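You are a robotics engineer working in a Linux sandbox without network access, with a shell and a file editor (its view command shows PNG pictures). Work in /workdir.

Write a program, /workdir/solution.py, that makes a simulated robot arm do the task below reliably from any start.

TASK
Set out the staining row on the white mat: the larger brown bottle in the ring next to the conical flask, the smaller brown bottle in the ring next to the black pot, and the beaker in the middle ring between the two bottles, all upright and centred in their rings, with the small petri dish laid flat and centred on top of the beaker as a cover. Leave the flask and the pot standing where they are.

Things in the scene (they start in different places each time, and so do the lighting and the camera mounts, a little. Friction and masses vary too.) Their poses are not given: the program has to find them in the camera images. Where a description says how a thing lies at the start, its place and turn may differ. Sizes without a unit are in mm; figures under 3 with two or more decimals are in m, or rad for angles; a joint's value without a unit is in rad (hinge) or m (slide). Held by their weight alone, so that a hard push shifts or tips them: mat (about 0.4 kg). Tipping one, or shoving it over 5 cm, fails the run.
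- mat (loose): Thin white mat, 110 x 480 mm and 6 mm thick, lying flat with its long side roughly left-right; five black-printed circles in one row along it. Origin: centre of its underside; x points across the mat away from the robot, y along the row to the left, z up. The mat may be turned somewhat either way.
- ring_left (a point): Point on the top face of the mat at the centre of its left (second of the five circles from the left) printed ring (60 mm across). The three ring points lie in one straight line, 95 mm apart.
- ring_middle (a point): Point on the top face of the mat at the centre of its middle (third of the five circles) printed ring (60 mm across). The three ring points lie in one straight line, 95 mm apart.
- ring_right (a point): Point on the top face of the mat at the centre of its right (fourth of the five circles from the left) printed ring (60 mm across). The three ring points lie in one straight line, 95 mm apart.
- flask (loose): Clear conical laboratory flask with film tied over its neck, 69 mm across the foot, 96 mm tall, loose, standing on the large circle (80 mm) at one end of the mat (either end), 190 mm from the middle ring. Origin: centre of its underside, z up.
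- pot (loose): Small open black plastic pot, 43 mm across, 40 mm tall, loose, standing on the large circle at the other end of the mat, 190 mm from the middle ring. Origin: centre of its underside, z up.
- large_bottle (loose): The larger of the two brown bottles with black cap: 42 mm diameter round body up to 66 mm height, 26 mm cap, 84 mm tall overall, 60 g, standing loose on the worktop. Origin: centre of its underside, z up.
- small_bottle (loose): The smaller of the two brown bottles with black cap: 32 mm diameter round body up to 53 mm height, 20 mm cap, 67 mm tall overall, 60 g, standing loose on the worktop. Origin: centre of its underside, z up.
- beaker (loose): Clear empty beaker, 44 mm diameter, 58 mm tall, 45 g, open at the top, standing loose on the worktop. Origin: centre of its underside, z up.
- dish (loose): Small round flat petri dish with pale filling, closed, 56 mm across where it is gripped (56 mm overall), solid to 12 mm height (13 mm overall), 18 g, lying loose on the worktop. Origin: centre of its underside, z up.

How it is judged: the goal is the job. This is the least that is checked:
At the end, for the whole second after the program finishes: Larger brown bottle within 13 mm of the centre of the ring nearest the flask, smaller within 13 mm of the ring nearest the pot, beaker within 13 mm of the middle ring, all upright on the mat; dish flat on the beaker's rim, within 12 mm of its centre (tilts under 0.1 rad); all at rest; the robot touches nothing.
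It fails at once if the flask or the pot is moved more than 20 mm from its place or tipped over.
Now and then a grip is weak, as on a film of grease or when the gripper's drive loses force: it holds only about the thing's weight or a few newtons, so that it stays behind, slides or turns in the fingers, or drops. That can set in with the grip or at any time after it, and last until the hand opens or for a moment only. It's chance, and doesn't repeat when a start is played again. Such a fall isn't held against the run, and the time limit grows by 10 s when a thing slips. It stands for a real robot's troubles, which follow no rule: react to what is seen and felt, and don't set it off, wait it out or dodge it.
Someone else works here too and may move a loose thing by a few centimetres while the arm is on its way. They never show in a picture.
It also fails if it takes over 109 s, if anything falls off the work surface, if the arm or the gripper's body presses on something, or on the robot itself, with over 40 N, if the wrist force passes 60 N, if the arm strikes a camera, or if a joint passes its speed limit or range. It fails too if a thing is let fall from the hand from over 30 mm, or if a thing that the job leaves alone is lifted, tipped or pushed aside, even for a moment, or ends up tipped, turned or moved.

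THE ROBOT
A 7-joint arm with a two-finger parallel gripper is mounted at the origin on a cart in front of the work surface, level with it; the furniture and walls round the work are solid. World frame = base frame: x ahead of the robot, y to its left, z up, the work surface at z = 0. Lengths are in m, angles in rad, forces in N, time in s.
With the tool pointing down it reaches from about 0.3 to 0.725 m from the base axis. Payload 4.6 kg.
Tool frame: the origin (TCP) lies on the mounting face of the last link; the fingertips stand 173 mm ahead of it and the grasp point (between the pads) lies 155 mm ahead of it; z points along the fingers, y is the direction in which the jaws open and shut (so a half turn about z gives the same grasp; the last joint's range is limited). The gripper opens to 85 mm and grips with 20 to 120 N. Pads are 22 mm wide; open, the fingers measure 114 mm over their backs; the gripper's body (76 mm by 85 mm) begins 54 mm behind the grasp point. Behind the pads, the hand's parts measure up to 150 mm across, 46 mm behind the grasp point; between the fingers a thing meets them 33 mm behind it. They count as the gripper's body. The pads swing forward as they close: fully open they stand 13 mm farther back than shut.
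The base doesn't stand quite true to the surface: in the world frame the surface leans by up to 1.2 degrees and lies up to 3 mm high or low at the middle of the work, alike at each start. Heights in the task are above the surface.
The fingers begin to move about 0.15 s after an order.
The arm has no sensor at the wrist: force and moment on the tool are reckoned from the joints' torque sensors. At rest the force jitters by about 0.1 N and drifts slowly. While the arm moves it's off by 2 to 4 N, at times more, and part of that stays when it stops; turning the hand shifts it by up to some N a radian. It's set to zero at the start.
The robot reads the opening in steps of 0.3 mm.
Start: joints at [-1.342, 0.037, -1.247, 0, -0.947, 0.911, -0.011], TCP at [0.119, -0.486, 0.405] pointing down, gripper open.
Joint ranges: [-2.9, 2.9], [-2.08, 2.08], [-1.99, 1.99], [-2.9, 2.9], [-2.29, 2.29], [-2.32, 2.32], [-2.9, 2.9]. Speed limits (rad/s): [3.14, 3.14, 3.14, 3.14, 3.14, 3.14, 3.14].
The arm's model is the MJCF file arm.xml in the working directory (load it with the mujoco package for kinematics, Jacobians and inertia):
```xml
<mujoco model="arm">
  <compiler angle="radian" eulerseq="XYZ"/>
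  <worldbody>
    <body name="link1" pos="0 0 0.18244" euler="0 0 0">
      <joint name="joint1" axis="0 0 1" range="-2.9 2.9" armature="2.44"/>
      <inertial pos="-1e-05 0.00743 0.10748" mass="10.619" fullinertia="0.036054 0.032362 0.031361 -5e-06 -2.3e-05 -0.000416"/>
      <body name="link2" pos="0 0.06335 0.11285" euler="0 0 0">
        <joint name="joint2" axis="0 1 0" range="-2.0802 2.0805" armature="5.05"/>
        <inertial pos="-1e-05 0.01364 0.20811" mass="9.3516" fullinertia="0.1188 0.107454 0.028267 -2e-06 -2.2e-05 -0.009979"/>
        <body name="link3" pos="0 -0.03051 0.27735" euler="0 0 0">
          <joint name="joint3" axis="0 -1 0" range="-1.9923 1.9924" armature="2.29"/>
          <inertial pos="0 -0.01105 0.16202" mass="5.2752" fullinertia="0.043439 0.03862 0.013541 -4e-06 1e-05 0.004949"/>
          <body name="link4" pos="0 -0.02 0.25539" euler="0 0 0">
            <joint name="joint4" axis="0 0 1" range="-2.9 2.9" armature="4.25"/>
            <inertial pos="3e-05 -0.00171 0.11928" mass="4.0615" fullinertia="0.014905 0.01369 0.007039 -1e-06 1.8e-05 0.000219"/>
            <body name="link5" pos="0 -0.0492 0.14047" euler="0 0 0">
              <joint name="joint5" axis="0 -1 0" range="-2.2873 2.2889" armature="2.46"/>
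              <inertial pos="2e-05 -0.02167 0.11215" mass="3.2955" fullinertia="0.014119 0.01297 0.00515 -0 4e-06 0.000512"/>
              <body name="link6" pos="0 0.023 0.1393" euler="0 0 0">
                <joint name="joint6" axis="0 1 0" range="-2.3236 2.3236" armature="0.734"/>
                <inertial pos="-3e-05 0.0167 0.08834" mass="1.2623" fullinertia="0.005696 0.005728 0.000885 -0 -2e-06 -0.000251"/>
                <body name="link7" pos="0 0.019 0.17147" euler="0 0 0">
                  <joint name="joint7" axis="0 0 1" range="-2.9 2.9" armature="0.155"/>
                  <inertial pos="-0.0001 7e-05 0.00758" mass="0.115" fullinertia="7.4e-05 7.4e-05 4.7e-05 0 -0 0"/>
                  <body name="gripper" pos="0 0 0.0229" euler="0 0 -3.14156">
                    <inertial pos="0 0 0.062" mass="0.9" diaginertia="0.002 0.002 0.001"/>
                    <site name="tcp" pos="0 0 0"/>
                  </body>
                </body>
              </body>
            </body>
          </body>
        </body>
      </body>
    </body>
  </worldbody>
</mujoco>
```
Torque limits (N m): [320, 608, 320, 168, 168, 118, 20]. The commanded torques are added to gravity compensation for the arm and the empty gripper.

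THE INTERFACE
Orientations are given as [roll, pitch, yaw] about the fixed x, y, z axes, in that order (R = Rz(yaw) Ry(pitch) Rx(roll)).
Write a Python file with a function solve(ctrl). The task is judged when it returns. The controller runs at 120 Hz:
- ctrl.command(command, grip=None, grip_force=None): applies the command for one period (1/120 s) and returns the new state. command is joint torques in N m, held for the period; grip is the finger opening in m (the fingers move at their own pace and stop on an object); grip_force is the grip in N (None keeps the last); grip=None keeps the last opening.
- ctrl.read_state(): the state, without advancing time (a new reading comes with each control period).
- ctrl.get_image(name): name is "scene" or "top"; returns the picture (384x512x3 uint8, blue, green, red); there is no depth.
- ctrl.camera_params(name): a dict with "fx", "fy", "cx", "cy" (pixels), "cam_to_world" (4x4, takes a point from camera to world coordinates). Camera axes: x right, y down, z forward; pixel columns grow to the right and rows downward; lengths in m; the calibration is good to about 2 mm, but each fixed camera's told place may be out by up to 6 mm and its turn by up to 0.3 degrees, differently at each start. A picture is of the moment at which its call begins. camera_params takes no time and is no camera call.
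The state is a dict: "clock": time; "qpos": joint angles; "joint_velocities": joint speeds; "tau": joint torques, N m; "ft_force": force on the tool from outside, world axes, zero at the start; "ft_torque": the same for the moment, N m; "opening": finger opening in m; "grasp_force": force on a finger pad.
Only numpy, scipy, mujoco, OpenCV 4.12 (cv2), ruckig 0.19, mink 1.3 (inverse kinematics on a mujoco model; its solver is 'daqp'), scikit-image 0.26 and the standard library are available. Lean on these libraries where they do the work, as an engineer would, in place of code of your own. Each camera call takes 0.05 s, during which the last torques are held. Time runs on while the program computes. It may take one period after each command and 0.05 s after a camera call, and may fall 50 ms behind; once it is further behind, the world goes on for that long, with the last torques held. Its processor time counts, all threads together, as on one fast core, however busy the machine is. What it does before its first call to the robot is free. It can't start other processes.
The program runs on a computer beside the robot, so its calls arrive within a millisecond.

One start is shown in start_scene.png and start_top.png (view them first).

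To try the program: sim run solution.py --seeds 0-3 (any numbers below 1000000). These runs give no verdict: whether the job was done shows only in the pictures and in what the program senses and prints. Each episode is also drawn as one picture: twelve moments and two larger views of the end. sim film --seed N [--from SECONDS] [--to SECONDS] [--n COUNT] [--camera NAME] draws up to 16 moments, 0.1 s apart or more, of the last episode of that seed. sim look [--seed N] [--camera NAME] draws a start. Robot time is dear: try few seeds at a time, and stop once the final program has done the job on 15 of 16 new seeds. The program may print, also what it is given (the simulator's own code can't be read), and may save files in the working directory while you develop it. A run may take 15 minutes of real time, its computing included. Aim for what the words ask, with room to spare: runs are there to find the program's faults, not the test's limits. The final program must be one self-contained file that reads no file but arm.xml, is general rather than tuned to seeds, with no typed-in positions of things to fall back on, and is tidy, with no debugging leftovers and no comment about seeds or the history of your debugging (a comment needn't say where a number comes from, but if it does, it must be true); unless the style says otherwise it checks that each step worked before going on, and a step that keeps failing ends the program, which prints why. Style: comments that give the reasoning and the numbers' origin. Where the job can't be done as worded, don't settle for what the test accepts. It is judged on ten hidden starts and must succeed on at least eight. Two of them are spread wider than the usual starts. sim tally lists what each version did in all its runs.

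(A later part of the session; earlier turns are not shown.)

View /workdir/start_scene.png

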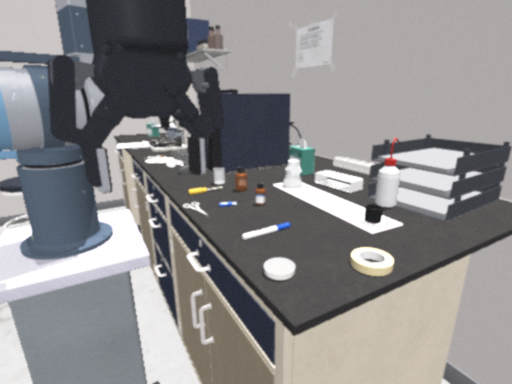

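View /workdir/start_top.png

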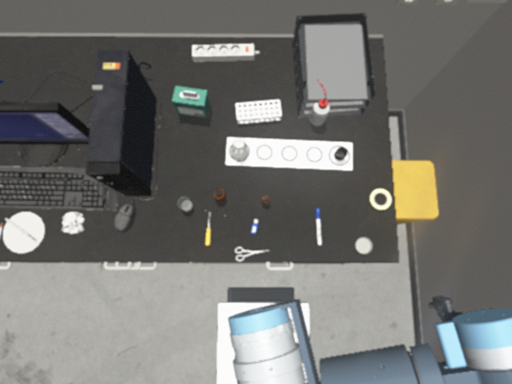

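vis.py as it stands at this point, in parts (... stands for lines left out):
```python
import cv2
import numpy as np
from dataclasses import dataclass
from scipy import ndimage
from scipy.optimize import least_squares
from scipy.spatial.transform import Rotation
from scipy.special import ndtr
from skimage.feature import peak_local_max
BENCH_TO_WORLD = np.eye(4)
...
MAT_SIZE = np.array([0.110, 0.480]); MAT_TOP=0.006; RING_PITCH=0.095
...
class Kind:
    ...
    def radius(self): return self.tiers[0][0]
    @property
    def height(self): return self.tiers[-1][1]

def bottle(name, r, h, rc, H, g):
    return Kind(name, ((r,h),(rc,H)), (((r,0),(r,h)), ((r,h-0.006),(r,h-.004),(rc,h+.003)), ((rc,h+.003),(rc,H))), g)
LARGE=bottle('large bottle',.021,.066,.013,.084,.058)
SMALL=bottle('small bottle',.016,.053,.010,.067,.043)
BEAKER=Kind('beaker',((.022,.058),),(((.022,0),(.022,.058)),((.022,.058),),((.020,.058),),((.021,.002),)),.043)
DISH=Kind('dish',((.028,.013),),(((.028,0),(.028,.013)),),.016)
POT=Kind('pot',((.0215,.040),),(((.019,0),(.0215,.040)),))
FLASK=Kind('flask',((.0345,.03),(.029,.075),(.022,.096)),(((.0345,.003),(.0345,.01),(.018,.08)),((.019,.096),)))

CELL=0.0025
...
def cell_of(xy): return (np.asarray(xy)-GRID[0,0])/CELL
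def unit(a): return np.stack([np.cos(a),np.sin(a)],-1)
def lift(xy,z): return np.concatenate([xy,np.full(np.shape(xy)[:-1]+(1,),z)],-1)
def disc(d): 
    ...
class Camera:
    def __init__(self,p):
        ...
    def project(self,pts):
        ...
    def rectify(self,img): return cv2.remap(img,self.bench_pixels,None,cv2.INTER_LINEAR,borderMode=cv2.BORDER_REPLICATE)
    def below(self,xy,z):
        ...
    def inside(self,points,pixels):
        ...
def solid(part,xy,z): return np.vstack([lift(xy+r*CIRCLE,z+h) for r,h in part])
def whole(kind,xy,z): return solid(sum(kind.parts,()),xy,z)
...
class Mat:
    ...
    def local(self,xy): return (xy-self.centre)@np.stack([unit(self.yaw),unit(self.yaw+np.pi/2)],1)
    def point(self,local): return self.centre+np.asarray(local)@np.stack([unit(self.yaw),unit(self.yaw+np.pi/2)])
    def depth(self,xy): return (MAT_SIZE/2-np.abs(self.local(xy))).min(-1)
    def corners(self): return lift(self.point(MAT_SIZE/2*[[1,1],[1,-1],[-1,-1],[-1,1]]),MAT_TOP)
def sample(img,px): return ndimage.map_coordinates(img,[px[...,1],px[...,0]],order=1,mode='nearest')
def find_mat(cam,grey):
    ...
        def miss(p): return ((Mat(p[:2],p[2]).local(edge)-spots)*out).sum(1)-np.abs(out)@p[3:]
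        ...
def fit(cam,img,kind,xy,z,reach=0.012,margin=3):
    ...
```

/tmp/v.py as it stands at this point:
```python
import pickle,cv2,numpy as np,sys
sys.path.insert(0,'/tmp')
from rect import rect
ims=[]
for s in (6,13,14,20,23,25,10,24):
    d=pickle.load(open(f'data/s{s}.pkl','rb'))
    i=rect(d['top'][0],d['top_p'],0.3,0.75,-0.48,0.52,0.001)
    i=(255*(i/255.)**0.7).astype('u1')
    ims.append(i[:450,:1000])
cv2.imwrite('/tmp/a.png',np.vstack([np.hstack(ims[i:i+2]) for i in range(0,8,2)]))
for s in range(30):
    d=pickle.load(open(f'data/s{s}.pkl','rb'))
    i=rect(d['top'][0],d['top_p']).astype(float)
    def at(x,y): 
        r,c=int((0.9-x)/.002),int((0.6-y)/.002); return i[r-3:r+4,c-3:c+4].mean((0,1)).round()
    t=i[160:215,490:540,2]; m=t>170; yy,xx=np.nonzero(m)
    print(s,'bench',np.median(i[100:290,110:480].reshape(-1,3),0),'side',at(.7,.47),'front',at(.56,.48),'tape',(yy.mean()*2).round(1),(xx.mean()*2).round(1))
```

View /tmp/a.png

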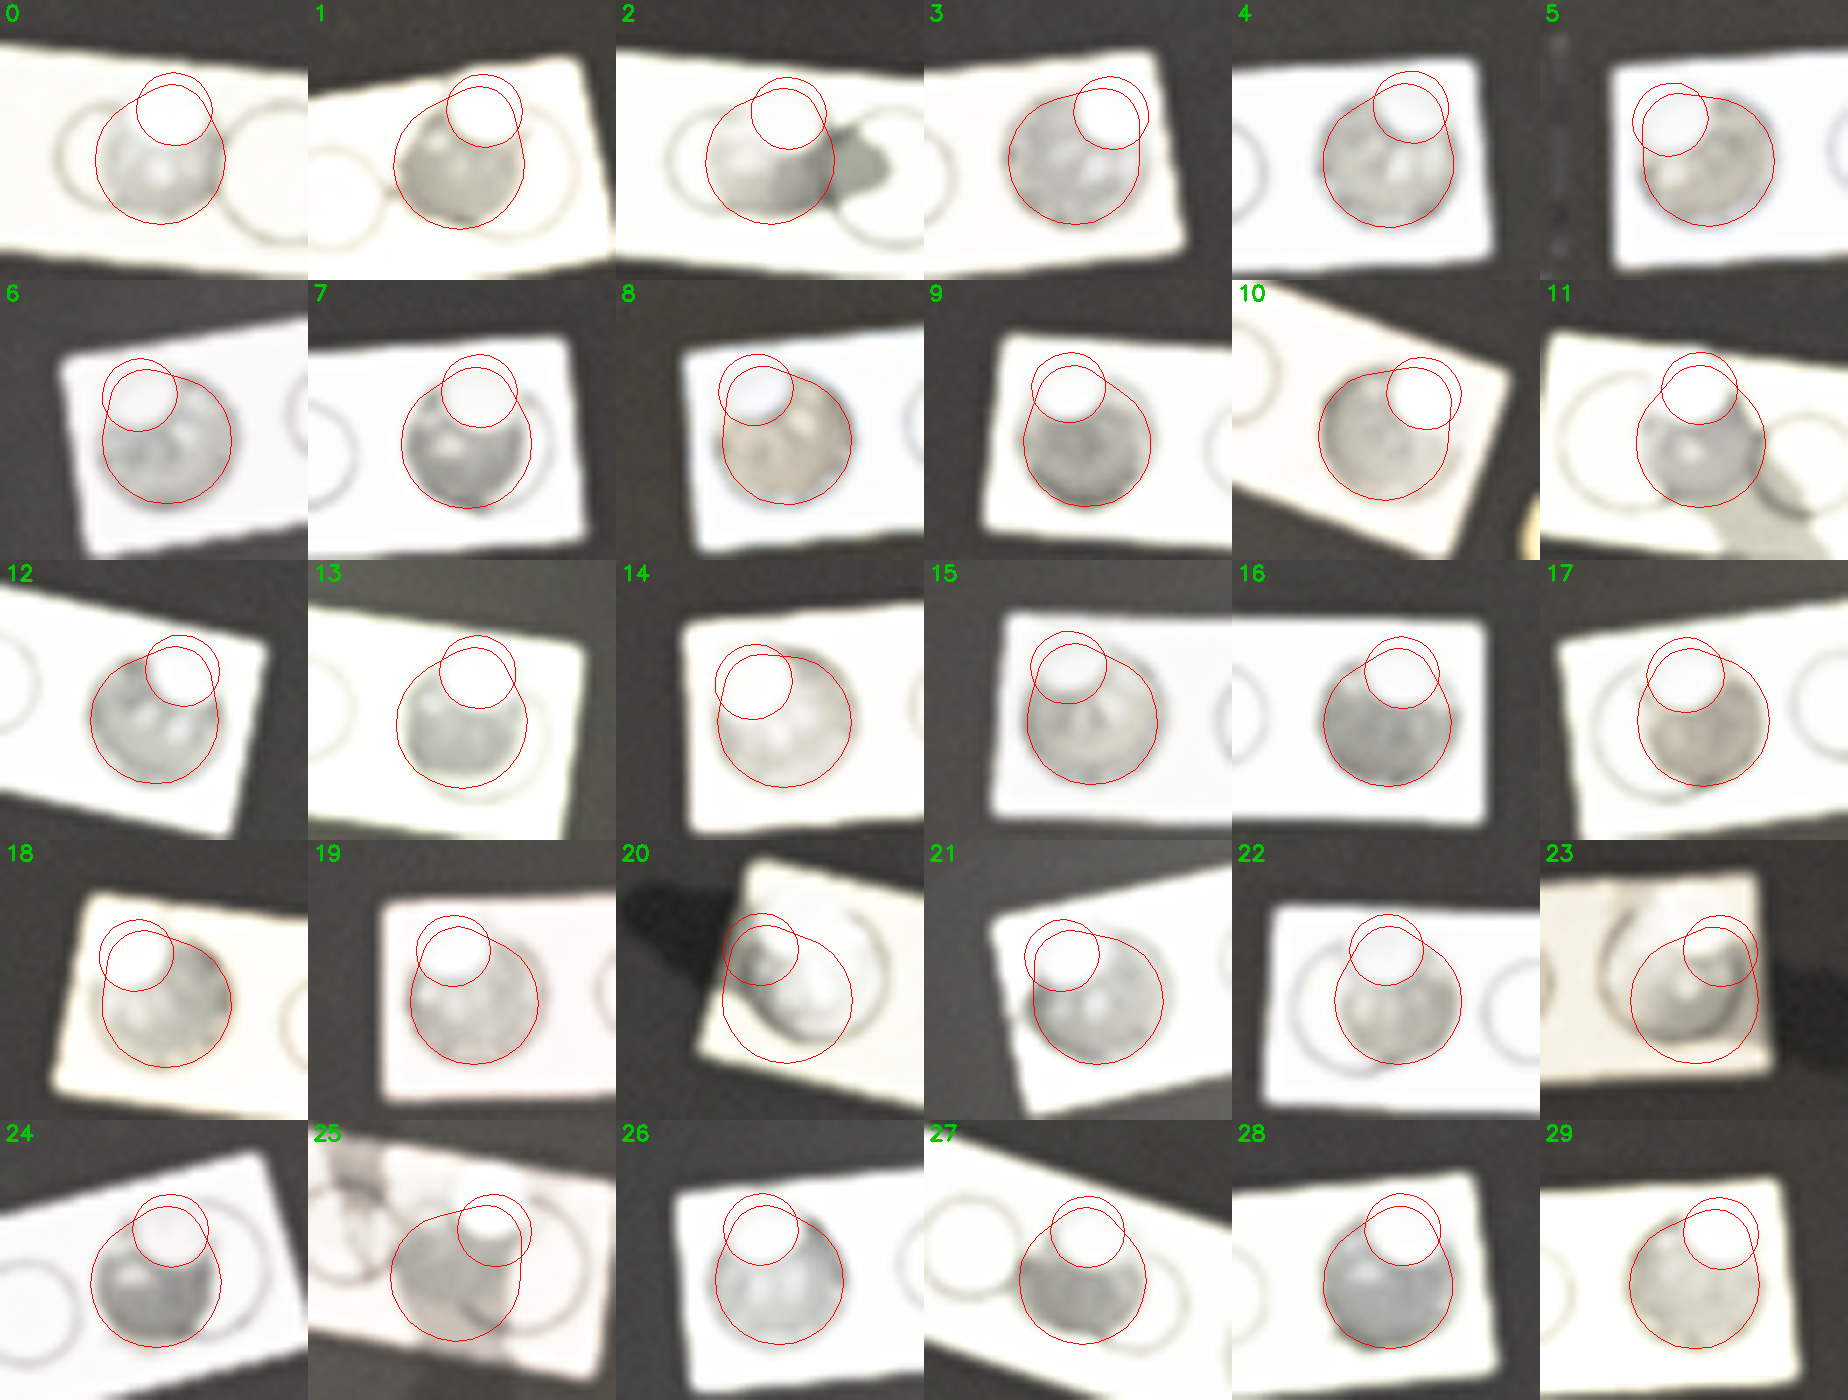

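```bash
cd /workdir; cat > solution.py <<'E'
"""Set out the staining row: two bottles and a covered beaker in the rings of the mat."""
from dataclasses import dataclass

import cv2
import mink
import mujoco
import numpy as np
from ruckig import ControlInterface, InputParameter, Ruckig, Trajectory
from scipy import ndimage
from scipy.optimize import least_squares
from scipy.spatial.transform import Rotation
from scipy.special import ndtr
from skimage.feature import peak_local_max
from skimage.graph import route_through_array

DT = 1 / 120
TIME_LIMIT = 109.0

BENCH_TO_WORLD = np.eye(4)
BENCH_TO_WORLD[:3, :3] = Rotation.from_rotvec([0.0096, -0.0104, 0]).as_matrix()
BENCH_TO_WORLD[2, 3] = -0.0059

MAT_SIZE = np.array([0.110, 0.480])
MAT_TOP = 0.006
RING_PITCH = 0.095


class Stop(Exception):
    """The job cannot go on; the message says why."""


@dataclass(frozen=True)
class Kind:
    name: str
    tiers: tuple
    parts: tuple
    grasp_height: float = 0.0

    @property
    def radius(self):
        return self.tiers[0][0]

    @property
    def height(self):
        return self.tiers[-1][1]


def bottle(name, radius, shoulder, cap_radius, height, grasp_height):
    body = ((radius, 0), (radius, shoulder))
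    top = ((radius, shoulder - 0.006), (radius, shoulder - 0.004), (cap_radius, shoulder + 0.003))
    cap = ((cap_radius, shoulder + 0.003), (cap_radius, height))
    return Kind(name, ((radius, shoulder), (cap_radius, height)), (body, top, cap), grasp_height)


LARGE = bottle("large bottle", 0.021, 0.066, 0.013, 0.084, 0.058)
SMALL = bottle("small bottle", 0.016, 0.053, 0.010, 0.067, 0.043)
BEAKER = Kind("beaker", ((0.022, 0.058),),
              (((0.022, 0), (0.022, 0.058)), ((0.022, 0.058),), ((0.020, 0.058),), ((0.021, 0.002),)), 0.040)
DISH = Kind("dish", ((0.028, 0.013),), (((0.028, 0), (0.028, 0.013)),), 0.015)
POT = Kind("pot", ((0.0215, 0.040),), (((0.019, 0), (0.0215, 0.040)),))
FLASK = Kind("flask", ((0.0345, 0.030), (0.029, 0.075), (0.022, 0.096)),
             (((0.0345, 0.003), (0.0345, 0.010), (0.018, 0.080)), ((0.019, 0.096),)))


@dataclass
class Thing:
    kind: Kind
    xy: np.ndarray
    z: float
    score: float = 0.0
    contrast: float = 0.0

    def part_points(self, part):
        return np.vstack([at_height(self.xy + r * CIRCLE, self.z + h) for r, h in part])

    def points(self):
        return self.part_points(sum(self.kind.parts, ()))


def unit(angle):
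    return np.stack([np.cos(angle), np.sin(angle)], -1)


def at_height(xy, z):
    return np.concatenate([xy, np.full(np.shape(xy)[:-1] + (1,), z)], -1)


def distance(a, b):
    return np.linalg.norm(np.subtract(a, b), axis=-1)


CIRCLE = unit(np.linspace(0, 2 * np.pi, 24, endpoint=False))

CELL = 0.0025
GRID = np.stack(np.meshgrid(np.arange(0.25, 0.88, CELL), np.arange(-0.52, 0.56, CELL), indexing="ij"), -1)
IN_REACH = np.abs(distance(GRID, 0) - 0.53) < 0.25


def disc(diameter):
    size = int(diameter / CELL) | 1
    return cv2.getStructuringElement(cv2.MORPH_ELLIPSE, (size, size))


@dataclass
class Mat:
    centre: np.ndarray
    yaw: float

    def axes(self):
        return unit(self.yaw + np.array([0, np.pi / 2]))

    def local(self, xy):
        return (xy - self.centre) @ self.axes().T

    def point(self, local):
        return self.centre + np.asarray(local) @ self.axes()

    def depth(self, xy):
        margin = MAT_SIZE / 2 - np.abs(self.local(xy))
        return np.minimum(margin[..., 0], margin[..., 1])

    def floor(self, xy):
        return MAT_TOP if self.depth(xy) > 0 else 0.0

    def corners(self):
        return at_height(self.point(MAT_SIZE / 2 * [[1, 1], [1, -1], [-1, -1], [-1, 1]]), MAT_TOP)


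class Camera:
    def __init__(self, params):
        intrinsics = np.array([[params["fx"], 0, params["cx"]], [0, params["fy"], params["cy"]], [0, 0, 1]])
        bench_to_cam = np.linalg.inv(params["cam_to_world"]) @ BENCH_TO_WORLD
        self.matrix = intrinsics @ bench_to_cam[:3]
        self.position = np.linalg.inv(bench_to_cam)[:3, 3]
        self.grid_pixels = self.project(at_height(GRID, 0)).astype("f4")

    def project(self, points):
        h = points @ self.matrix[:, :3].T + self.matrix[:, 3]
        return h[..., :2] / h[..., 2:]

    def rectify(self, image):
        return sample(image, self.grid_pixels)

    def foot(self, xy, z):
        return xy + (self.position[:2] - xy) * z / self.position[2]

    def depth(self, points, pixels):
        hull = cv2.convexHull(self.project(points).astype("f4"))[:, 0].astype(float)
        edges = np.roll(hull, -1, 0) - hull
        normals = edges[:, ::-1] * [-1, 1] / (np.linalg.norm(edges, axis=1, keepdims=True) + 1e-9)
        return (pixels @ normals.T - (hull * normals).sum(1)).min(1)

    def pixels(self, points, margin):
        outline = self.project(points)
        low, high = np.floor(outline.min(0) - margin), outline.max(0) + margin + 1
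        pixels = np.mgrid[low[0]:high[0], low[1]:high[1]].reshape(2, -1).T
        return pixels[self.depth(points, pixels) > -margin]

    def mask(self, points, shape, margin):
        mask = np.zeros(shape, bool)
        columns, rows = np.clip(self.pixels(points, margin), 0, np.array(shape[::-1]) - 1).astype(int).T
        mask[rows, columns] = True
        return mask


def sample(image, pixels):
    return cv2.remap(image, pixels.astype("f4"), None, cv2.INTER_CUBIC, borderMode=cv2.BORDER_REPLICATE)


def square_of_shifts(span):
    n = max(3, int(span / 0.002))
    return np.mgrid[-n:n + 1, -n:n + 1].reshape(2, -1).T * span / n


def match(camera, image, thing, shifts, robust=False):
    pixels = camera.pixels(thing.points(), 3)
    cover = np.column_stack([ndtr(camera.depth(thing.part_points(part), pixels) / 0.9) for part in thing.kind.parts])
    basis = np.column_stack([np.ones(len(pixels)), cover])
    middle = thing.z + thing.kind.height / 2
    moves = camera.project(at_height(thing.xy + shifts, middle)) - camera.project(at_height(thing.xy, middle))
    seen = sample(image, pixels + moves[:, None]).T
    ridge = np.diag([0] + [0.5] * len(thing.kind.parts))
    weight = np.ones(len(pixels))
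    if robust:
        here = seen[:, len(shifts) // 2]
        miss = basis @ np.linalg.solve(basis.T @ basis + ridge, basis.T @ here) - here
        weight = 1 / (1 + (miss / (0.5 * here.std() + 1e-3)) ** 2)
    shades = np.linalg.solve((basis.T * weight) @ basis + ridge, (basis.T * weight) @ seen)
    drawn = basis @ shades
    spread = weight @ (seen - weight @ seen / weight.sum()) ** 2
    score = 1 - (weight @ (drawn - seen) ** 2 + 1e-3) / (spread + 1e-3)
    contrast = cover.max(1) @ drawn / cover.max(1).sum() - shades[0]
    return score * (contrast > 0), contrast


def fit(camera, image, thing, span=0.014):
    for span, robust in ((span, False), (0.003, True), (0.001, True)):
        shifts = square_of_shifts(span)
        score, _ = match(camera, image, thing, shifts, robust)
        thing = Thing(thing.kind, thing.xy + shifts[score.argmax()], thing.z)
    (thing.score,), (thing.contrast,) = match(camera, image, thing, np.zeros((1, 2)))
    return thing


def find_mat(camera, grey):
    bright = (camera.rectify(grey)[::4, ::4] > 150).astype("f4")
    offsets = np.mgrid[-18:19, -27:28].transpose(1, 2, 0) * 4 * CELL
    best, mat = 0.6, None
    for yaw in np.radians(np.arange(-45, 46, 3)):
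        depth = Mat(np.zeros(2), yaw).depth(offsets)
        kernel = (depth > 0) * 2.0 - (depth > -0.02)
        score = cv2.filter2D(bright, -1, kernel, borderType=cv2.BORDER_CONSTANT) / (depth > 0).sum()
        if score.max() > best:
            best, mat = score.max(), Mat(GRID[::4, ::4][np.unravel_index(score.argmax(), score.shape)], yaw)
    if mat is None:
        raise Stop("the mat is not to be seen")
    half = MAT_SIZE / 2
    spots = np.array([(side * half[0], y) for side in (-1, 1) for y in np.linspace(-0.22, 0.22, 30)]
                     + [(x, side * half[1]) for side in (-1, 1) for x in np.linspace(-0.04, 0.04, 12)])
    outward = np.sign(spots) * (np.abs(spots) == half)
    steps = np.linspace(-0.014, 0.014, 29)
    for _ in range(3):
        across = mat.point(spots[:, None] + steps[:, None] * outward[:, None])
        fall = np.clip(-np.diff(sample(grey, camera.project(at_height(across, MAT_TOP)))), 0, None) ** 2
        edge = mat.point(spots + outward * (fall @ (steps[1:] + steps[:-1]) / 2 / (fall.sum(1) + 1e-6))[:, None])
        pose = least_squares(
            lambda p: ((Mat(p[:2], p[2]).local(edge) - spots) * outward).sum(1) - np.abs(outward) @ p[3:],
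            [*mat.centre, mat.yaw, 0, 0], loss="cauchy", f_scale=0.001, ftol=1e-3).x
        mat = Mat(pose[:2], pose[2])
    return mat


class TopView:
    def __init__(self, camera, picture):
        self.camera = camera
        self.picture = picture.astype("f4")
        self.grey = cv2.transform(self.picture, np.full((1, 3), 1 / 3))
        self.mat = find_mat(camera, self.grey)
        self.red = cv2.transform(self.picture, np.array([[0.4, -1.4, 1.0]]))
        self.mat_mask = camera.mask(self.mat.corners(), self.grey.shape, 2.5)
        inner = camera.mask(self.mat.corners(), self.grey.shape, -2)
        bare = np.where(self.mat_mask, np.median(camera.rectify(self.grey)), self.grey)
        self.bench = cv2.medianBlur(bare.astype("u1"), 41)
        self.light = np.clip(self.grey - self.bench, 0, None) * ~self.mat_mask
        self.dark = np.clip(np.percentile(self.grey[inner], 70) - self.grey, 0, None).astype("f4") * inner

    def pot_and_flask(self):
        ends = [fit(self.camera, self.dark, Thing(POT, self.mat.point([0, y]), MAT_TOP))
                for y in (-2 * RING_PITCH, 2 * RING_PITCH)]
        pot = max(ends, key=lambda end: end.score * end.contrast)
        if pot.score < 0.6:
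            raise Stop("the pot is not to be seen at either end of the mat")
        side = -np.sign(self.mat.local(pot.xy)[1])
        places = self.mat.point(np.outer(side * np.arange(0.195, 0.02, -0.001), [0, 1]))
        guess = Thing(FLASK, places[50], MAT_TOP)
        score, _ = match(self.camera, np.minimum(self.dark, 50), guess, places - guess.xy)
        return pot, Thing(FLASK, places[score.argmax()], MAT_TOP, score.max())

    def peaks(self, response, count, least):
        cells = peak_local_max(response * IN_REACH, min_distance=10, num_peaks=count, threshold_abs=least,
                               exclude_border=False)
        return [GRID[tuple(cell)] for cell in cells]

    def bottles(self):
        red = self.camera.rectify(self.red)
        response = cv2.GaussianBlur(red, (0, 0), 3.5) - cv2.blur(red, (45, 45))
        feet = [self.camera.foot(xy, 0.05) for xy in self.peaks(response, 2, 6)]
        if len(feet) < 2:
            raise Stop("the two bottles are not both to be seen")
        pairs = [[fit(self.camera, self.red, Thing(kind, xy, self.mat.floor(xy)), 0.016)
                  for kind, xy in zip((LARGE, SMALL), order)] for order in (feet, feet[::-1])]
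        return max(pairs, key=lambda pair: pair[0].score + pair[1].score)

    def on_bench(self, kind):
        blobs = cv2.morphologyEx(self.camera.rectify(self.light), cv2.MORPH_OPEN, disc(0.028))
        blobs = cv2.GaussianBlur(blobs, (0, 0), 4)
        response = blobs - cv2.morphologyEx(blobs, cv2.MORPH_OPEN, np.ones((1, 41)))
        fits = [fit(self.camera, self.light, Thing(kind, xy, 0.0), 0.010) for xy in self.peaks(response, 4, 15)]
        return max((f for f in fits if f.score > 0.88), key=lambda f: f.score, default=None)

    def on_mat(self, thing):
        return fit(self.camera, np.minimum(self.dark, 50), thing, 0.010)

    def clutter(self, things):
        colour = self.picture[..., 0] - self.picture[..., 2]
        blue = cv2.blur(colour, (3, 3)) - np.median(self.camera.rectify(colour))
        other = ((self.light > 20) | (blue > 5)) & ~self.mat_mask
        for thing in things:
            other &= ~self.camera.mask(thing.points(), other.shape, 2.5)
        other = (self.camera.rectify(other.astype("f4")) > 0.5).astype("u1")
        _, bulky = cv2.connectedComponents(cv2.morphologyEx(other, cv2.MORPH_OPEN, disc(0.035)))
        off_bench = np.isin(bulky, np.r_[0, bulky[0], bulky[:, 0]])
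        return np.maximum.reduce([other * 0.04, ~off_bench * 0.4, (self.mat.depth(GRID) > 0) * MAT_TOP])


def likeness(camera, before, after, thing, others):
    pixels = camera.pixels(thing.points(), 3)
    whole = len(pixels)
    for other in others:
        if distance(other.xy, camera.position[:2]) < distance(thing.xy, camera.position[:2]):
            pixels = pixels[camera.depth(other.points(), pixels) < -2]
    if len(pixels) < 0.4 * whole:
        return 0.0, 0.0
    shifts = np.mgrid[-6:7, -6:7].reshape(2, -1).T / 2

    def pattern(picture, shifts):
        picture = picture.astype("f4")
        seen = sample(picture - cv2.GaussianBlur(picture, (0, 0), 3), pixels + shifts[:, None]).reshape(len(shifts), -1)
        return seen / np.linalg.norm(seen, axis=1, keepdims=True)

    agreement = pattern(after, shifts) @ pattern(before, np.zeros((1, 2)))[0]
    return agreement[len(shifts) // 2], np.linalg.norm(shifts[agreement.argmax()])


GRASP_POINT = 0.155
FULL_OPENING = 0.085
GRIP_FORCE = 40.0


def tip_drop(opening):
    return 0.018 - 0.013 * (opening / FULL_OPENING) ** 2.5


class Arm:
    def __init__(self, ctrl):
        self.ctrl = ctrl
        self.model = mujoco.MjModel.from_xml_path("arm.xml")
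        self.model.opt.gravity[:] = 0
        self.data = mujoco.MjData(self.model)
        self.inertia = np.zeros((7, 7))
        self.plan = mink.Configuration(self.model)
        self.hand_task = mink.FrameTask("tcp", "site", 1.0, 1.0)
        self.posture_task = mink.PostureTask(self.model, [0, 2e-3, 2e-3, 2e-3, 2e-3, 2e-3, 0])
        self.state = ctrl.read_state()
        self.plan.update(self.state["qpos"])
        self.posture_task.set_target(self.state["qpos"])
        self.speeds = np.zeros(7)
        self.integral = np.zeros(7)
        self.opening = FULL_OPENING
        self.bias = np.zeros(2)
        tool = self.plan.get_transform_frame_to_world("tcp", "site").as_matrix()
        point = np.linalg.solve(BENCH_TO_WORLD, tool @ [0, 0, GRASP_POINT, 1])
        self.pose = np.r_[point[:3], np.arctan2(tool[1, 1], tool[0, 1])]

    @property
    def clock(self):
        return self.state["clock"]

    def set_bias(self, bias):
        self.pose[:2] += bias - self.bias
        self.bias = bias

    def tool_frame(self, pose):
        frame = np.eye(4)
        frame[:3, :3] = Rotation.from_euler("xz", [np.pi, pose[3] + np.pi / 2]).as_matrix()
        frame[:3, 3] = pose[:3] - np.r_[self.bias, 0] - GRASP_POINT * frame[:3, 2]
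        return BENCH_TO_WORLD @ frame

    def step(self, pose=None):
        target, speeds = self.plan.q, np.zeros(7)
        if pose is not None:
            self.pose = np.array(pose)
            self.hand_task.set_target(mink.SE3.from_matrix(self.tool_frame(self.pose)))
            speeds = mink.solve_ik(self.plan, [self.hand_task, self.posture_task], DT, "daqp", damping=1e-4)
            self.plan.integrate_inplace(speeds, DT)
        error = target - self.state["qpos"]
        lag = (speeds + self.speeds) / 2 - self.state["joint_velocities"]
        self.integral = np.clip(self.integral + error * DT, -0.001, 0.001)
        rate = 28.0
        accel = (np.clip((speeds - self.speeds) / DT, -15, 15)
                 + rate ** 2 * (error + 6 * self.integral) + 1.8 * rate * lag)
        self.speeds = speeds
        self.data.qpos[:], self.data.qvel[:] = self.state["qpos"], speeds
        mujoco.mj_forward(self.model, self.data)
        mujoco.mj_fullM(self.model, self.data, self.inertia)
        self.state = self.ctrl.command(self.inertia @ accel + self.data.qfrc_bias, self.opening, GRIP_FORCE)

    def wait(self, seconds):
        for _ in range(round(seconds / DT)):
            self.step()

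    def relax(self):
        self.wait(0.12)
        self.state = self.ctrl.command(np.zeros(7))

    def follow(self, path, speed, accel, alarm=None):
        path = np.vstack([self.pose, path])
        along = np.r_[0, np.cumsum(np.linalg.norm(np.diff(path, axis=0) * [1, 1, 1, 0.3], axis=1) + 1e-9)]
        self.state = self.ctrl.read_state()
        order, profile = InputParameter(1), Trajectory(1)
        order.target_position = [along[-1]]
        order.max_velocity, order.max_acceleration, order.max_jerk = [speed], [accel], [10 * accel]
        Ruckig(1).calculate(order, profile)
        time, braking = 0.0, False
        while time < profile.duration:
            time += DT
            now = profile.at_time(min(time, profile.duration))
            self.step([np.interp(now[0][0], along, column) for column in path.T])
            if not braking and alarm and alarm():
                order.current_position, order.current_velocity, order.current_acceleration = now
                order.control_interface = ControlInterface.Velocity
                order.max_acceleration, order.max_jerk = [3.0], [300.0]
                Ruckig(1).calculate(order, profile)
                time, braking = 0.0, True
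        return not braking

    def to_height(self, z, speed=0.3, accel=2.0, alarm=None):
        return self.follow(np.r_[self.pose[:2], z, self.pose[3]], speed, accel, alarm)

    def swing_to(self, xy, z, yaw):
        def polar(pose):
            return [np.hypot(*pose[:2]), np.arctan2(pose[1], pose[0]), *pose[2:]]

        arc = np.linspace(polar(self.pose), polar([*xy, z, yaw]), 300)
        self.follow(np.column_stack([arc[:, :1] * unit(arc[:, 1]), arc[:, 2:]])[1:], 0.7, 1.8)

    def feel_down(self, z, speed):
        forces = [self.ctrl.read_state()["ft_force"][2]]

        def touching():
            forces.append(self.state["ft_force"][2])
            return forces[-1] - np.median(forces[-40:]) > 5.0 or forces[-1] - forces[0] > 12.0

        return not self.to_height(z, speed, 0.6, touching)

    def set_jaws(self, opening):
        self.opening = opening
        self.wait(0.2)
        for _ in range(round(1.0 / DT)):
            if abs(self.state["opening"] - opening) < 0.002:
                break
            self.step()

    def grip(self):
        self.opening = 0.0
        self.wait(0.25)
        widths = []
        while len(widths) < 1.2 / DT and (len(widths) < 18 or np.ptp(widths[-18:]) > 0.0004):
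            self.step()
            widths.append(self.state["opening"])
        return widths[-1]


def hand_boxes(opening):
    half = opening / 2
    return [(half, half + 0.015, 0.012, -tip_drop(opening)),
            (half, half + 0.033, 0.020, 0.020),
            (0.0, half + 0.033, 0.020, 0.033),
            (0.0, 0.043, 0.038, 0.054)]


def gaps(pose, opening, xy, top):
    jaw, side = np.abs((xy - pose[:2]) @ unit(pose[3] + np.array([0, np.pi / 2])).T).T
    gap = np.full(len(xy), 1.0)
    for inner, outer, half_width, bottom in hand_boxes(opening):
        box = np.hypot(np.maximum(0, np.maximum(inner - jaw, jaw - outer)), np.maximum(0, side - half_width))
        gap = np.where(top > pose[2] + bottom - 0.004, np.minimum(gap, box), gap)
    return gap


def clearance(pose, opening, things, held=None):
    tiers = np.array([(*t.xy, radius, t.z + top) for t in things for radius, top in t.kind.tiers])
    gap = gaps(pose, opening, tiers[:, :2], tiers[:, 3])
    if held:
        beside = tiers[:, 3] > pose[2] - held.grasp_height - 0.004
        gap = np.where(beside, np.minimum(gap, distance(tiers[:, :2], pose[:2]) - held.radius), gap)
    return (gap - tiers[:, 2]).min()


def best_yaw(point, opening, things, heights, preferred):
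    near = (heights > 0) & (distance(GRID, point[:2]) < 0.11)
    azimuth = np.arctan2(point[1], point[0])
    turns = np.radians(np.arange(-90, 90, 7.5))
    options = []
    for turn in turns:
        pose = np.r_[point, preferred + turn]
        room = clearance(pose, opening, things)
        crowding = (np.clip(1 - gaps(pose, opening, GRID[near], heights[near]) / 0.016, 0, 1) ** 2).sum()
        options.append((crowding + 300 * max(0, 1 - room / 0.025) ** 2 + 1.5 * turn ** 2, pose[3], room))
    _, yaw, room = min(options)
    wrist = azimuth - np.pi / 2 - yaw
    if abs(wrist) > 2.3:
        yaw += np.pi * np.round(wrist / np.pi)
    return yaw, room


def route(start, goal, held, things, heights):
    grid, heights = GRID[::2, ::2], heights[::2, ::2]

    def room(cells):
        return ndimage.distance_transform_edt(~cells) * 2 * CELL

    tall = room(heights > 0.1)
    for thing in things:
        if thing.kind is not DISH:
            tall = np.minimum(tall, distance(grid, thing.xy) - thing.kind.radius)
    low = room(heights > MAT_TOP)
    for thing in things:
        low = np.minimum(low, distance(grid, thing.xy) - thing.kind.radius)
    cost = (1 + 60 * np.clip(1 - tall / 0.075, 0, None) ** 2 + 4 * np.clip((held.radius + 0.015 - low) / 0.015, 0, 1)
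            + 100 * ~IN_REACH[::2, ::2])
    ends = [tuple(np.round((xy - grid[0, 0]) / (2 * CELL)).astype(int)) for xy in (start, goal)]
    cells, _ = route_through_array(cost, *ends, geometric=True)
    line = np.vstack([start, grid[tuple(np.transpose(cells))][1:-1], goal])
    line = np.column_stack([np.interp(np.arange(0, len(line) - 0.95, 0.1), range(len(line)), c) for c in line.T])
    padded = np.pad(line, ((120, 120), (0, 0)), mode="reflect", reflect_type="odd")
    return ndimage.gaussian_filter1d(padded, 30, axis=0)[120:-120]


PARK_XY, PARK_Z, PARK_YAW = (0.19, -0.34), 0.26, -2.6
TRAVEL_Z = 0.145
CARRY_GAP = 0.028
TOLERANCE = 0.004


class Job:
    def __init__(self, ctrl):
        self.ctrl = ctrl
        self.arm = Arm(ctrl)
        self.top = Camera(ctrl.camera_params("top"))
        self.side = Camera(ctrl.camera_params("scene"))
        self.things = {}
        self.placings = []
        self.notes = []

    def log(self, text):
        print(f"{self.arm.clock:5.1f} s  {text}")

    def others(self, kind):
        return [thing for thing in self.things.values() if thing.kind is not kind]

    def look(self):
        self.arm.relax()
        top_picture, self.side_picture = self.ctrl.get_image("top"), self.ctrl.get_image("scene")
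        view = TopView(self.top, top_picture)
        self.mat = view.mat
        if FLASK not in self.things:
            self.things[POT], self.things[FLASK] = view.pot_and_flask()
        self.things[LARGE], self.things[SMALL] = view.bottles()
        for kind in (BEAKER, DISH):
            thing = view.on_bench(kind)
            if thing is None and kind in self.things and self.things[kind].z > 0:
                thing = view.on_mat(self.things[kind])
            if thing is None:
                raise Stop(f"the {kind.name} is not to be seen")
            self.things[kind] = thing
        self.heights = view.clutter(self.things.values())
        self.arm.state = self.ctrl.read_state()
        self.log("sees " + "; ".join(f"{t.kind.name} {np.round(t.xy * 1000, 1)} {t.score:.2f}" for t in self.things.values()))

    def park(self):
        self.arm.to_height(max(TRAVEL_Z, self.arm.pose[2]))
        self.arm.swing_to(PARK_XY, PARK_Z, PARK_YAW)

    def goal(self, kind):
        if kind is DISH:
            return Thing(DISH, self.things[BEAKER].xy, MAT_TOP + BEAKER.height)
        flask_side = -np.sign(self.mat.local(self.things[POT].xy)[1])
        ring = {LARGE: 1, BEAKER: 0, SMALL: -1}[kind] * flask_side
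        return Thing(kind, self.mat.point([0, ring * RING_PITCH]), MAT_TOP)

    def calibrate(self, pick_yaw, place_yaw, miss):
        gain = np.eye(2) - np.outer(unit(place_yaw + np.pi / 2), unit(pick_yaw + np.pi / 2))
        self.placings.append((gain, miss + gain @ self.arm.bias))
        self.arm.set_bias(least_squares(
            lambda bias: np.concatenate([bias / 6] + [g @ bias - seen for g, seen in self.placings]),
            self.arm.bias, loss="soft_l1", f_scale=0.002).x)
        self.log(f"bias {self.arm.bias * 1000}")

    def transfer(self, kind):
        arm, thing, goal, others = self.arm, self.things[kind], self.goal(kind), self.others(kind)
        width = 2 * kind.radius
        opening = min(FULL_OPENING, width + (0.020 if kind is DISH else 0.036))
        grasp_z = thing.z + kind.grasp_height
        across = self.mat.yaw - np.pi
        preferred = across if self.placings else across + np.pi / 2
        pick_yaw, room = best_yaw(np.r_[thing.xy, grasp_z - 0.005 * (kind is DISH)], opening, others, self.heights, preferred)
        if room < 0.003:
            raise Stop(f"there is no room for the fingers round the {kind.name}")
        arm.opening = opening
        arm.swing_to(thing.xy, TRAVEL_Z, pick_yaw)
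        clear_z = thing.z + kind.height + tip_drop(opening)
        arm.to_height(clear_z + 0.03)
        arm.relax()
        agreement, shift = likeness(self.side, self.side_picture, self.ctrl.get_image("scene"), thing, others)
        self.log(f"{kind.name}: likeness {agreement:.2f} shift {shift:.1f} yaw {pick_yaw:.2f} room {room:.3f}")
        if agreement < 0.7 or shift > 0.9:
            return None
        arm.to_height(clear_z + 0.006)
        if kind is DISH:
            bottom = thing.z + tip_drop(opening)
            arm.feel_down(bottom + 0.004, 0.03) or arm.feel_down(bottom - 0.008, 0.012)
            self.log(f"touch {1000 * (arm.pose[2] - bottom):.1f}")
            if arm.pose[2] > bottom + 0.005:
                return None
            arm.to_height(arm.pose[2] + tip_drop(width) - tip_drop(opening) + 0.002)
        elif arm.feel_down(grasp_z, 0.04):
            self.log("bump")
            return None
        held = arm.grip()
        self.log(f"held {held * 1000:.1f} force {arm.state['grasp_force']:.1f}")
        if abs(held - width) > 0.005:
            arm.set_jaws(opening)
            return None
        release = width + 0.022
        end_z = goal.z + kind.grasp_height
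        place_yaw, room = best_yaw(np.r_[goal.xy, end_z], release, others, self.heights,
                                   across + np.pi * np.round((pick_yaw - across) / np.pi))
        line = route(thing.xy, goal.xy, kind, [t for t in others if not (kind is DISH and t.kind is BEAKER)], self.heights)
        remaining = np.r_[np.cumsum(distance(line[1:], line[:-1])[::-1])[::-1], 0]
        low = kind.grasp_height + CARRY_GAP
        high = max(low, end_z + 0.012)
        climb = np.clip((0.19 - distance(line, goal.xy)) / 0.11, 0, 1)
        path = np.column_stack([line, low + (high - low) * climb ** 2 * (3 - 2 * climb),
                                place_yaw + (pick_yaw - place_yaw) * remaining / remaining[0]])
        room = min(clearance(pose, width, others, kind) for pose in path[::15])
        self.log(f"route {remaining[0]:.2f} room {room:.3f} place yaw {place_yaw:.2f}")
        if room < 0.003:
            path[:, 2] = kind.grasp_height + 0.115

        def slipping():
            return abs(arm.state["opening"] - held) > 0.003 or arm.state["grasp_force"] < 0.3 * GRIP_FORCE

        arrived = arm.to_height(path[0, 2], 0.12, 0.6, slipping) and arm.follow(path, 0.15, 0.5, slipping)
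        if not arrived:
            self.log(f"slip {arm.state['opening']} {arm.state['grasp_force']} {arm.pose}")
            end_z = self.mat.floor(arm.pose[:2]) + kind.grasp_height
        if arrived or arm.state["opening"] > 0.01:
            touched = arm.feel_down(end_z + 0.004, 0.03) or arm.feel_down(end_z - 0.006, 0.012)
            self.log(f"set down {touched} {1000 * (arm.pose[2] - end_z):.1f}")
            arm.to_height(arm.pose[2] + 0.0003)
        arm.set_jaws(release)
        self.things[kind] = Thing(kind, arm.pose[:2].copy(), goal.z if arrived else self.mat.floor(arm.pose[:2]))
        return (pick_yaw, place_yaw, goal.xy) if arrived else None

    def run(self):
        self.look()
        for kind in (SMALL, LARGE, BEAKER, DISH):
            for _ in range(3):
                done = self.transfer(kind)
                self.park()
                self.look()
                miss = self.things[kind].xy - self.goal(kind).xy
                self.log(f"{kind.name} miss {np.round(miss * 1000, 1)}")
                if done and kind in (SMALL, LARGE):
                    self.calibrate(done[0], done[1], self.things[kind].xy - done[2])
                if done and (distance(miss, 0) < TOLERANCE or kind in (BEAKER, DISH)):
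                    break


def solve(ctrl):
    cv2.setNumThreads(1)
    try:
        Job(ctrl).run()
    except Stop as reason:
        print(f"Stopped: {reason}.")
E
cat > dev.py <<'E'
import sys, pickle, time, traceback
sys.path.insert(0,'/workdir')
import numpy as np, solution
class Rec:
    def __init__(s,c): s.c=c; s.ims=[]; s.log=[]
    def command(s,tau,grip=None,grip_force=None):
        st=s.c.command(tau,grip,grip_force)
        s.log.append(np.r_[st['clock'],st['qpos'],st['ft_force'],st['ft_torque'],st['opening'],st['grasp_force'],-1 if grip is None else grip]); return st
    def read_state(s): return s.c.read_state()
    def camera_params(s,n): return s.c.camera_params(n)
    def get_image(s,n):
        t=s.c.read_state()['clock']; i=s.c.get_image(n); s.ims.append((t,n,i)); return i
def solve(ctrl):
    r=Rec(ctrl)
    try: solution.solve(r)
    except Exception: traceback.print_exc(file=sys.stdout)
    pickle.dump(dict(ims=r.ims,log=np.array(r.log),top_p=ctrl.camera_params('top'),scene_p=ctrl.camera_params('scene')),open(f'runs/tmp_{ctrl.camera_params("top")["cx"]:.4f}.pkl','wb'))
E
mkdir -p runs
cat > /tmp/t.py <<'E'
import sys,pickle,time; sys.path.insert(0,'/workdir')
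from solution import *
cv2.setNumThreads(1)
tiles=[]
for s in range(30):
    d=pickle.load(open(f'data/s{s}.pkl','rb')); cam=Camera(d['top_p']); t=[time.time()]
    v=TopView(cam,d['top'][0]); t.append(time.time())
    th=[*v.pot_and_flask()]; t.append(time.time()); th+=v.bottles(); t.append(time.time()); th+=[v.on_bench(BEAKER),v.on_bench(DISH)]; t.append(time.time())
    H=v.clutter(th); t.append(time.time())
    im=cam.rectify(d['top'][0]); im[H>0.01,2]=200; im[H>0.1,1]=200
    for k in th[2:]:
        o=[x for x in th if x is not k]; op=min(.085,2*k.kind.radius+(.02 if k.kind is DISH else .036))
        yaw,room=best_yaw(np.r_[k.xy,k.kind.grasp_height-.005],op,o,H,v.mat.yaw-np.pi)
        px=lambda p:(((p-GRID[0,0])/CELL)[...,::-1]).round().astype('i4')
        for sg in(-1,1): cv2.line(im,px(k.xy+sg*unit(yaw)*op/2),px(k.xy+sg*unit(yaw)*(op/2+.015)),(0,255,0),5)
        side=np.sign(v.mat.local(th[1].xy)[1]); g=v.mat.point([0,side*.095*{LARGE:1,SMALL:-1}.get(k.kind,0)])
        if k.kind in(SMALL,LARGE): cv2.polylines(im,[px(route(k.xy,g,k.kind,o,H))],False,(255,128,0))
    t.append(time.time())
    print(s,[round(float(x.score),2) for x in th],v.mat.local(th[1].xy).round(3),np.diff(t).round(2))
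    im=im[::-1,::-1].copy(); cv2.putText(im,str(s),(5,20),0,.7,(0,255,255),2); tiles.append(im)
cv2.imwrite('/tmp/a.png',np.vstack([np.hstack(tiles[i:i+5]) for i in range(0,30,5)]))
E
OMP_NUM_THREADS=1 python3 /tmp/t.py
```

View /tmp/a.png

```text
0 [0.91, 0.61, 0.93, 0.92, 0.99, 0.94] [-0.    -0.123] [0.21 0.04 0.05 0.1  0.11 0.15]
1 [0.92, 0.7, 0.93, 0.95, 0.98, 0.95] [-0.    -0.163] [0.19 0.02 0.04 0.08 0.02 0.13]
2 [0.85, 0.41, 0.91, 0.94, 0.98, 0.96] [ 0.   -0.12] [0.17 0.02 0.04 0.08 0.02 0.13]
3 [0.92, 0.69, 0.91, 0.94, 0.98, 0.96] [ 0.    -0.186] [0.15 0.02 0.04 0.07 0.01 0.11]
4 [0.92, 0.66, 0.92, 0.93, 0.98, 0.98] [ 0.    -0.188] [0.19 0.02 0.05 0.08 0.02 0.11]
5 [0.93, 0.74, 0.94, 0.94, 0.98, 0.99] [-0.     0.187] [0.16 0.02 0.04 0.07 0.02 0.12]
6 [0.94, 0.67, 0.94, 0.93, 0.98, 0.98] [0.    0.189] [0.18 0.02 0.04 0.07 0.01 0.13]
7 [0.93, 0.75, 0.94, 0.93, 0.98, 0.97] [-0.    -0.182] [0.17 0.02 0.05 0.09 0.02 0.12]
8 [0.95, 0.73, 0.92, 0.94, 0.94, 0.98] [0.    0.187] [0.16 0.02 0.04 0.07 0.01 0.12]
9 [0.91, 0.73, 0.93, 0.93, 0.99, 0.98] [0.    0.188] [0.16 0.02 0.05 0.08 0.02 0.11]
10 [0.95, 0.69, 0.92, 0.9, 0.97, 0.97] [-0.    -0.183] [0.16 0.02 0.06 0.08 0.02 0.14]
11 [0.92, 0.61, 0.89, 0.9, 0.99, 0.96] [0.   0.15] [0.18 0.02 0.05 0.09 0.02 0.14]
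12 [0.93, 0.75, 0.93, 0.94, 0.99, 0.97] [ 0.    -0.189] [0.17 0.02 0.04 0.07 0.01 0.11]
13 [0.94, 0.77, 0.92, 0.92, 0.98, 0.96] [ 0.    -0.181] [0.17 0.02 0.05 0.08 0.02 0.12]
14 [0.93, 0.42, 0.91, 0.93, 0.98, 0.96] [-0.     0.191] [0.15 0.02 0.04 0.1  0.02 0.14]
15 [0.95, 0.6, 0.91, 0.94, 0.97, 0.98] [0.    0.189] [0.17 0.02 0.05 0.08 0.02 0.12]
16 [0.93, 0.72, 0.91, 0.94, 0.97, 0.97] [ 0.    -0.188] [0.16 0.02 0.04 0.08 0.02 0.13]
17 [0.93, 0.79, 0.93, 0.93, 0.98, 0.98] [-0.    0.17] [0.16 0.02 0.05 0.09 0.02 0.14]
18 [0.92, 0.69, 0.92, 0.95, 0.98, 0.95] [-0.     0.184] [0.18 0.02 0.05 0.09 0.02 0.12]
19 [0.93, 0.69, 0.91, 0.92, 0.98, 0.97] [-0.     0.189] [0.16 0.02 0.04 0.06 0.01 0.1 ]
20 [0.85, 0.23, 0.85, 0.81, 0.97, 0.92] [-0.     0.097] [0.16 0.03 0.05 0.1  0.02 0.17]
21 [0.9, 0.75, 0.91, 0.92, 0.99, 0.97] [0.    0.191] [0.18 0.02 0.04 0.08 0.02 0.13]
22 [0.94, 0.8, 0.92, 0.92, 0.99, 0.97] [-0.    0.17] [0.18 0.02 0.05 0.08 0.02 0.13]
23 [0.89, 0.34, 0.87, 0.92, 0.96, 0.96] [ 0.    -0.183] [0.17 0.02 0.05 0.08 0.01 0.11]
24 [0.92, 0.75, 0.93, 0.94, 0.98, 0.98] [-0.    -0.166] [0.16 0.02 0.04 0.08 0.02 0.13]
25 [0.92, 0.59, 0.93, 0.94, 0.97, 0.97] [-0.    -0.152] [0.17 0.02 0.04 0.08 0.02 0.1 ]
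26 [0.94, 0.69, 0.9, 0.93, 0.98, 0.98] [0.    0.188] [0.17 0.02 0.04 0.08 0.01 0.12]
27 [0.93, 0.8, 0.93, 0.93, 0.98, 0.96] [ 0.    -0.065] [0.21 0.03 0.06 0.1  0.02 0.16]
28 [0.91, 0.7, 0.93, 0.92, 0.99, 0.96] [ 0.    -0.189] [0.18 0.02 0.05 0.09 0.01 0.14]
29 [0.92, 0.77, 0.91, 0.93, 0.98, 0.96] [ 0.    -0.186] [0.15 0.02 0.05 0.08 0.02 0.14]
```

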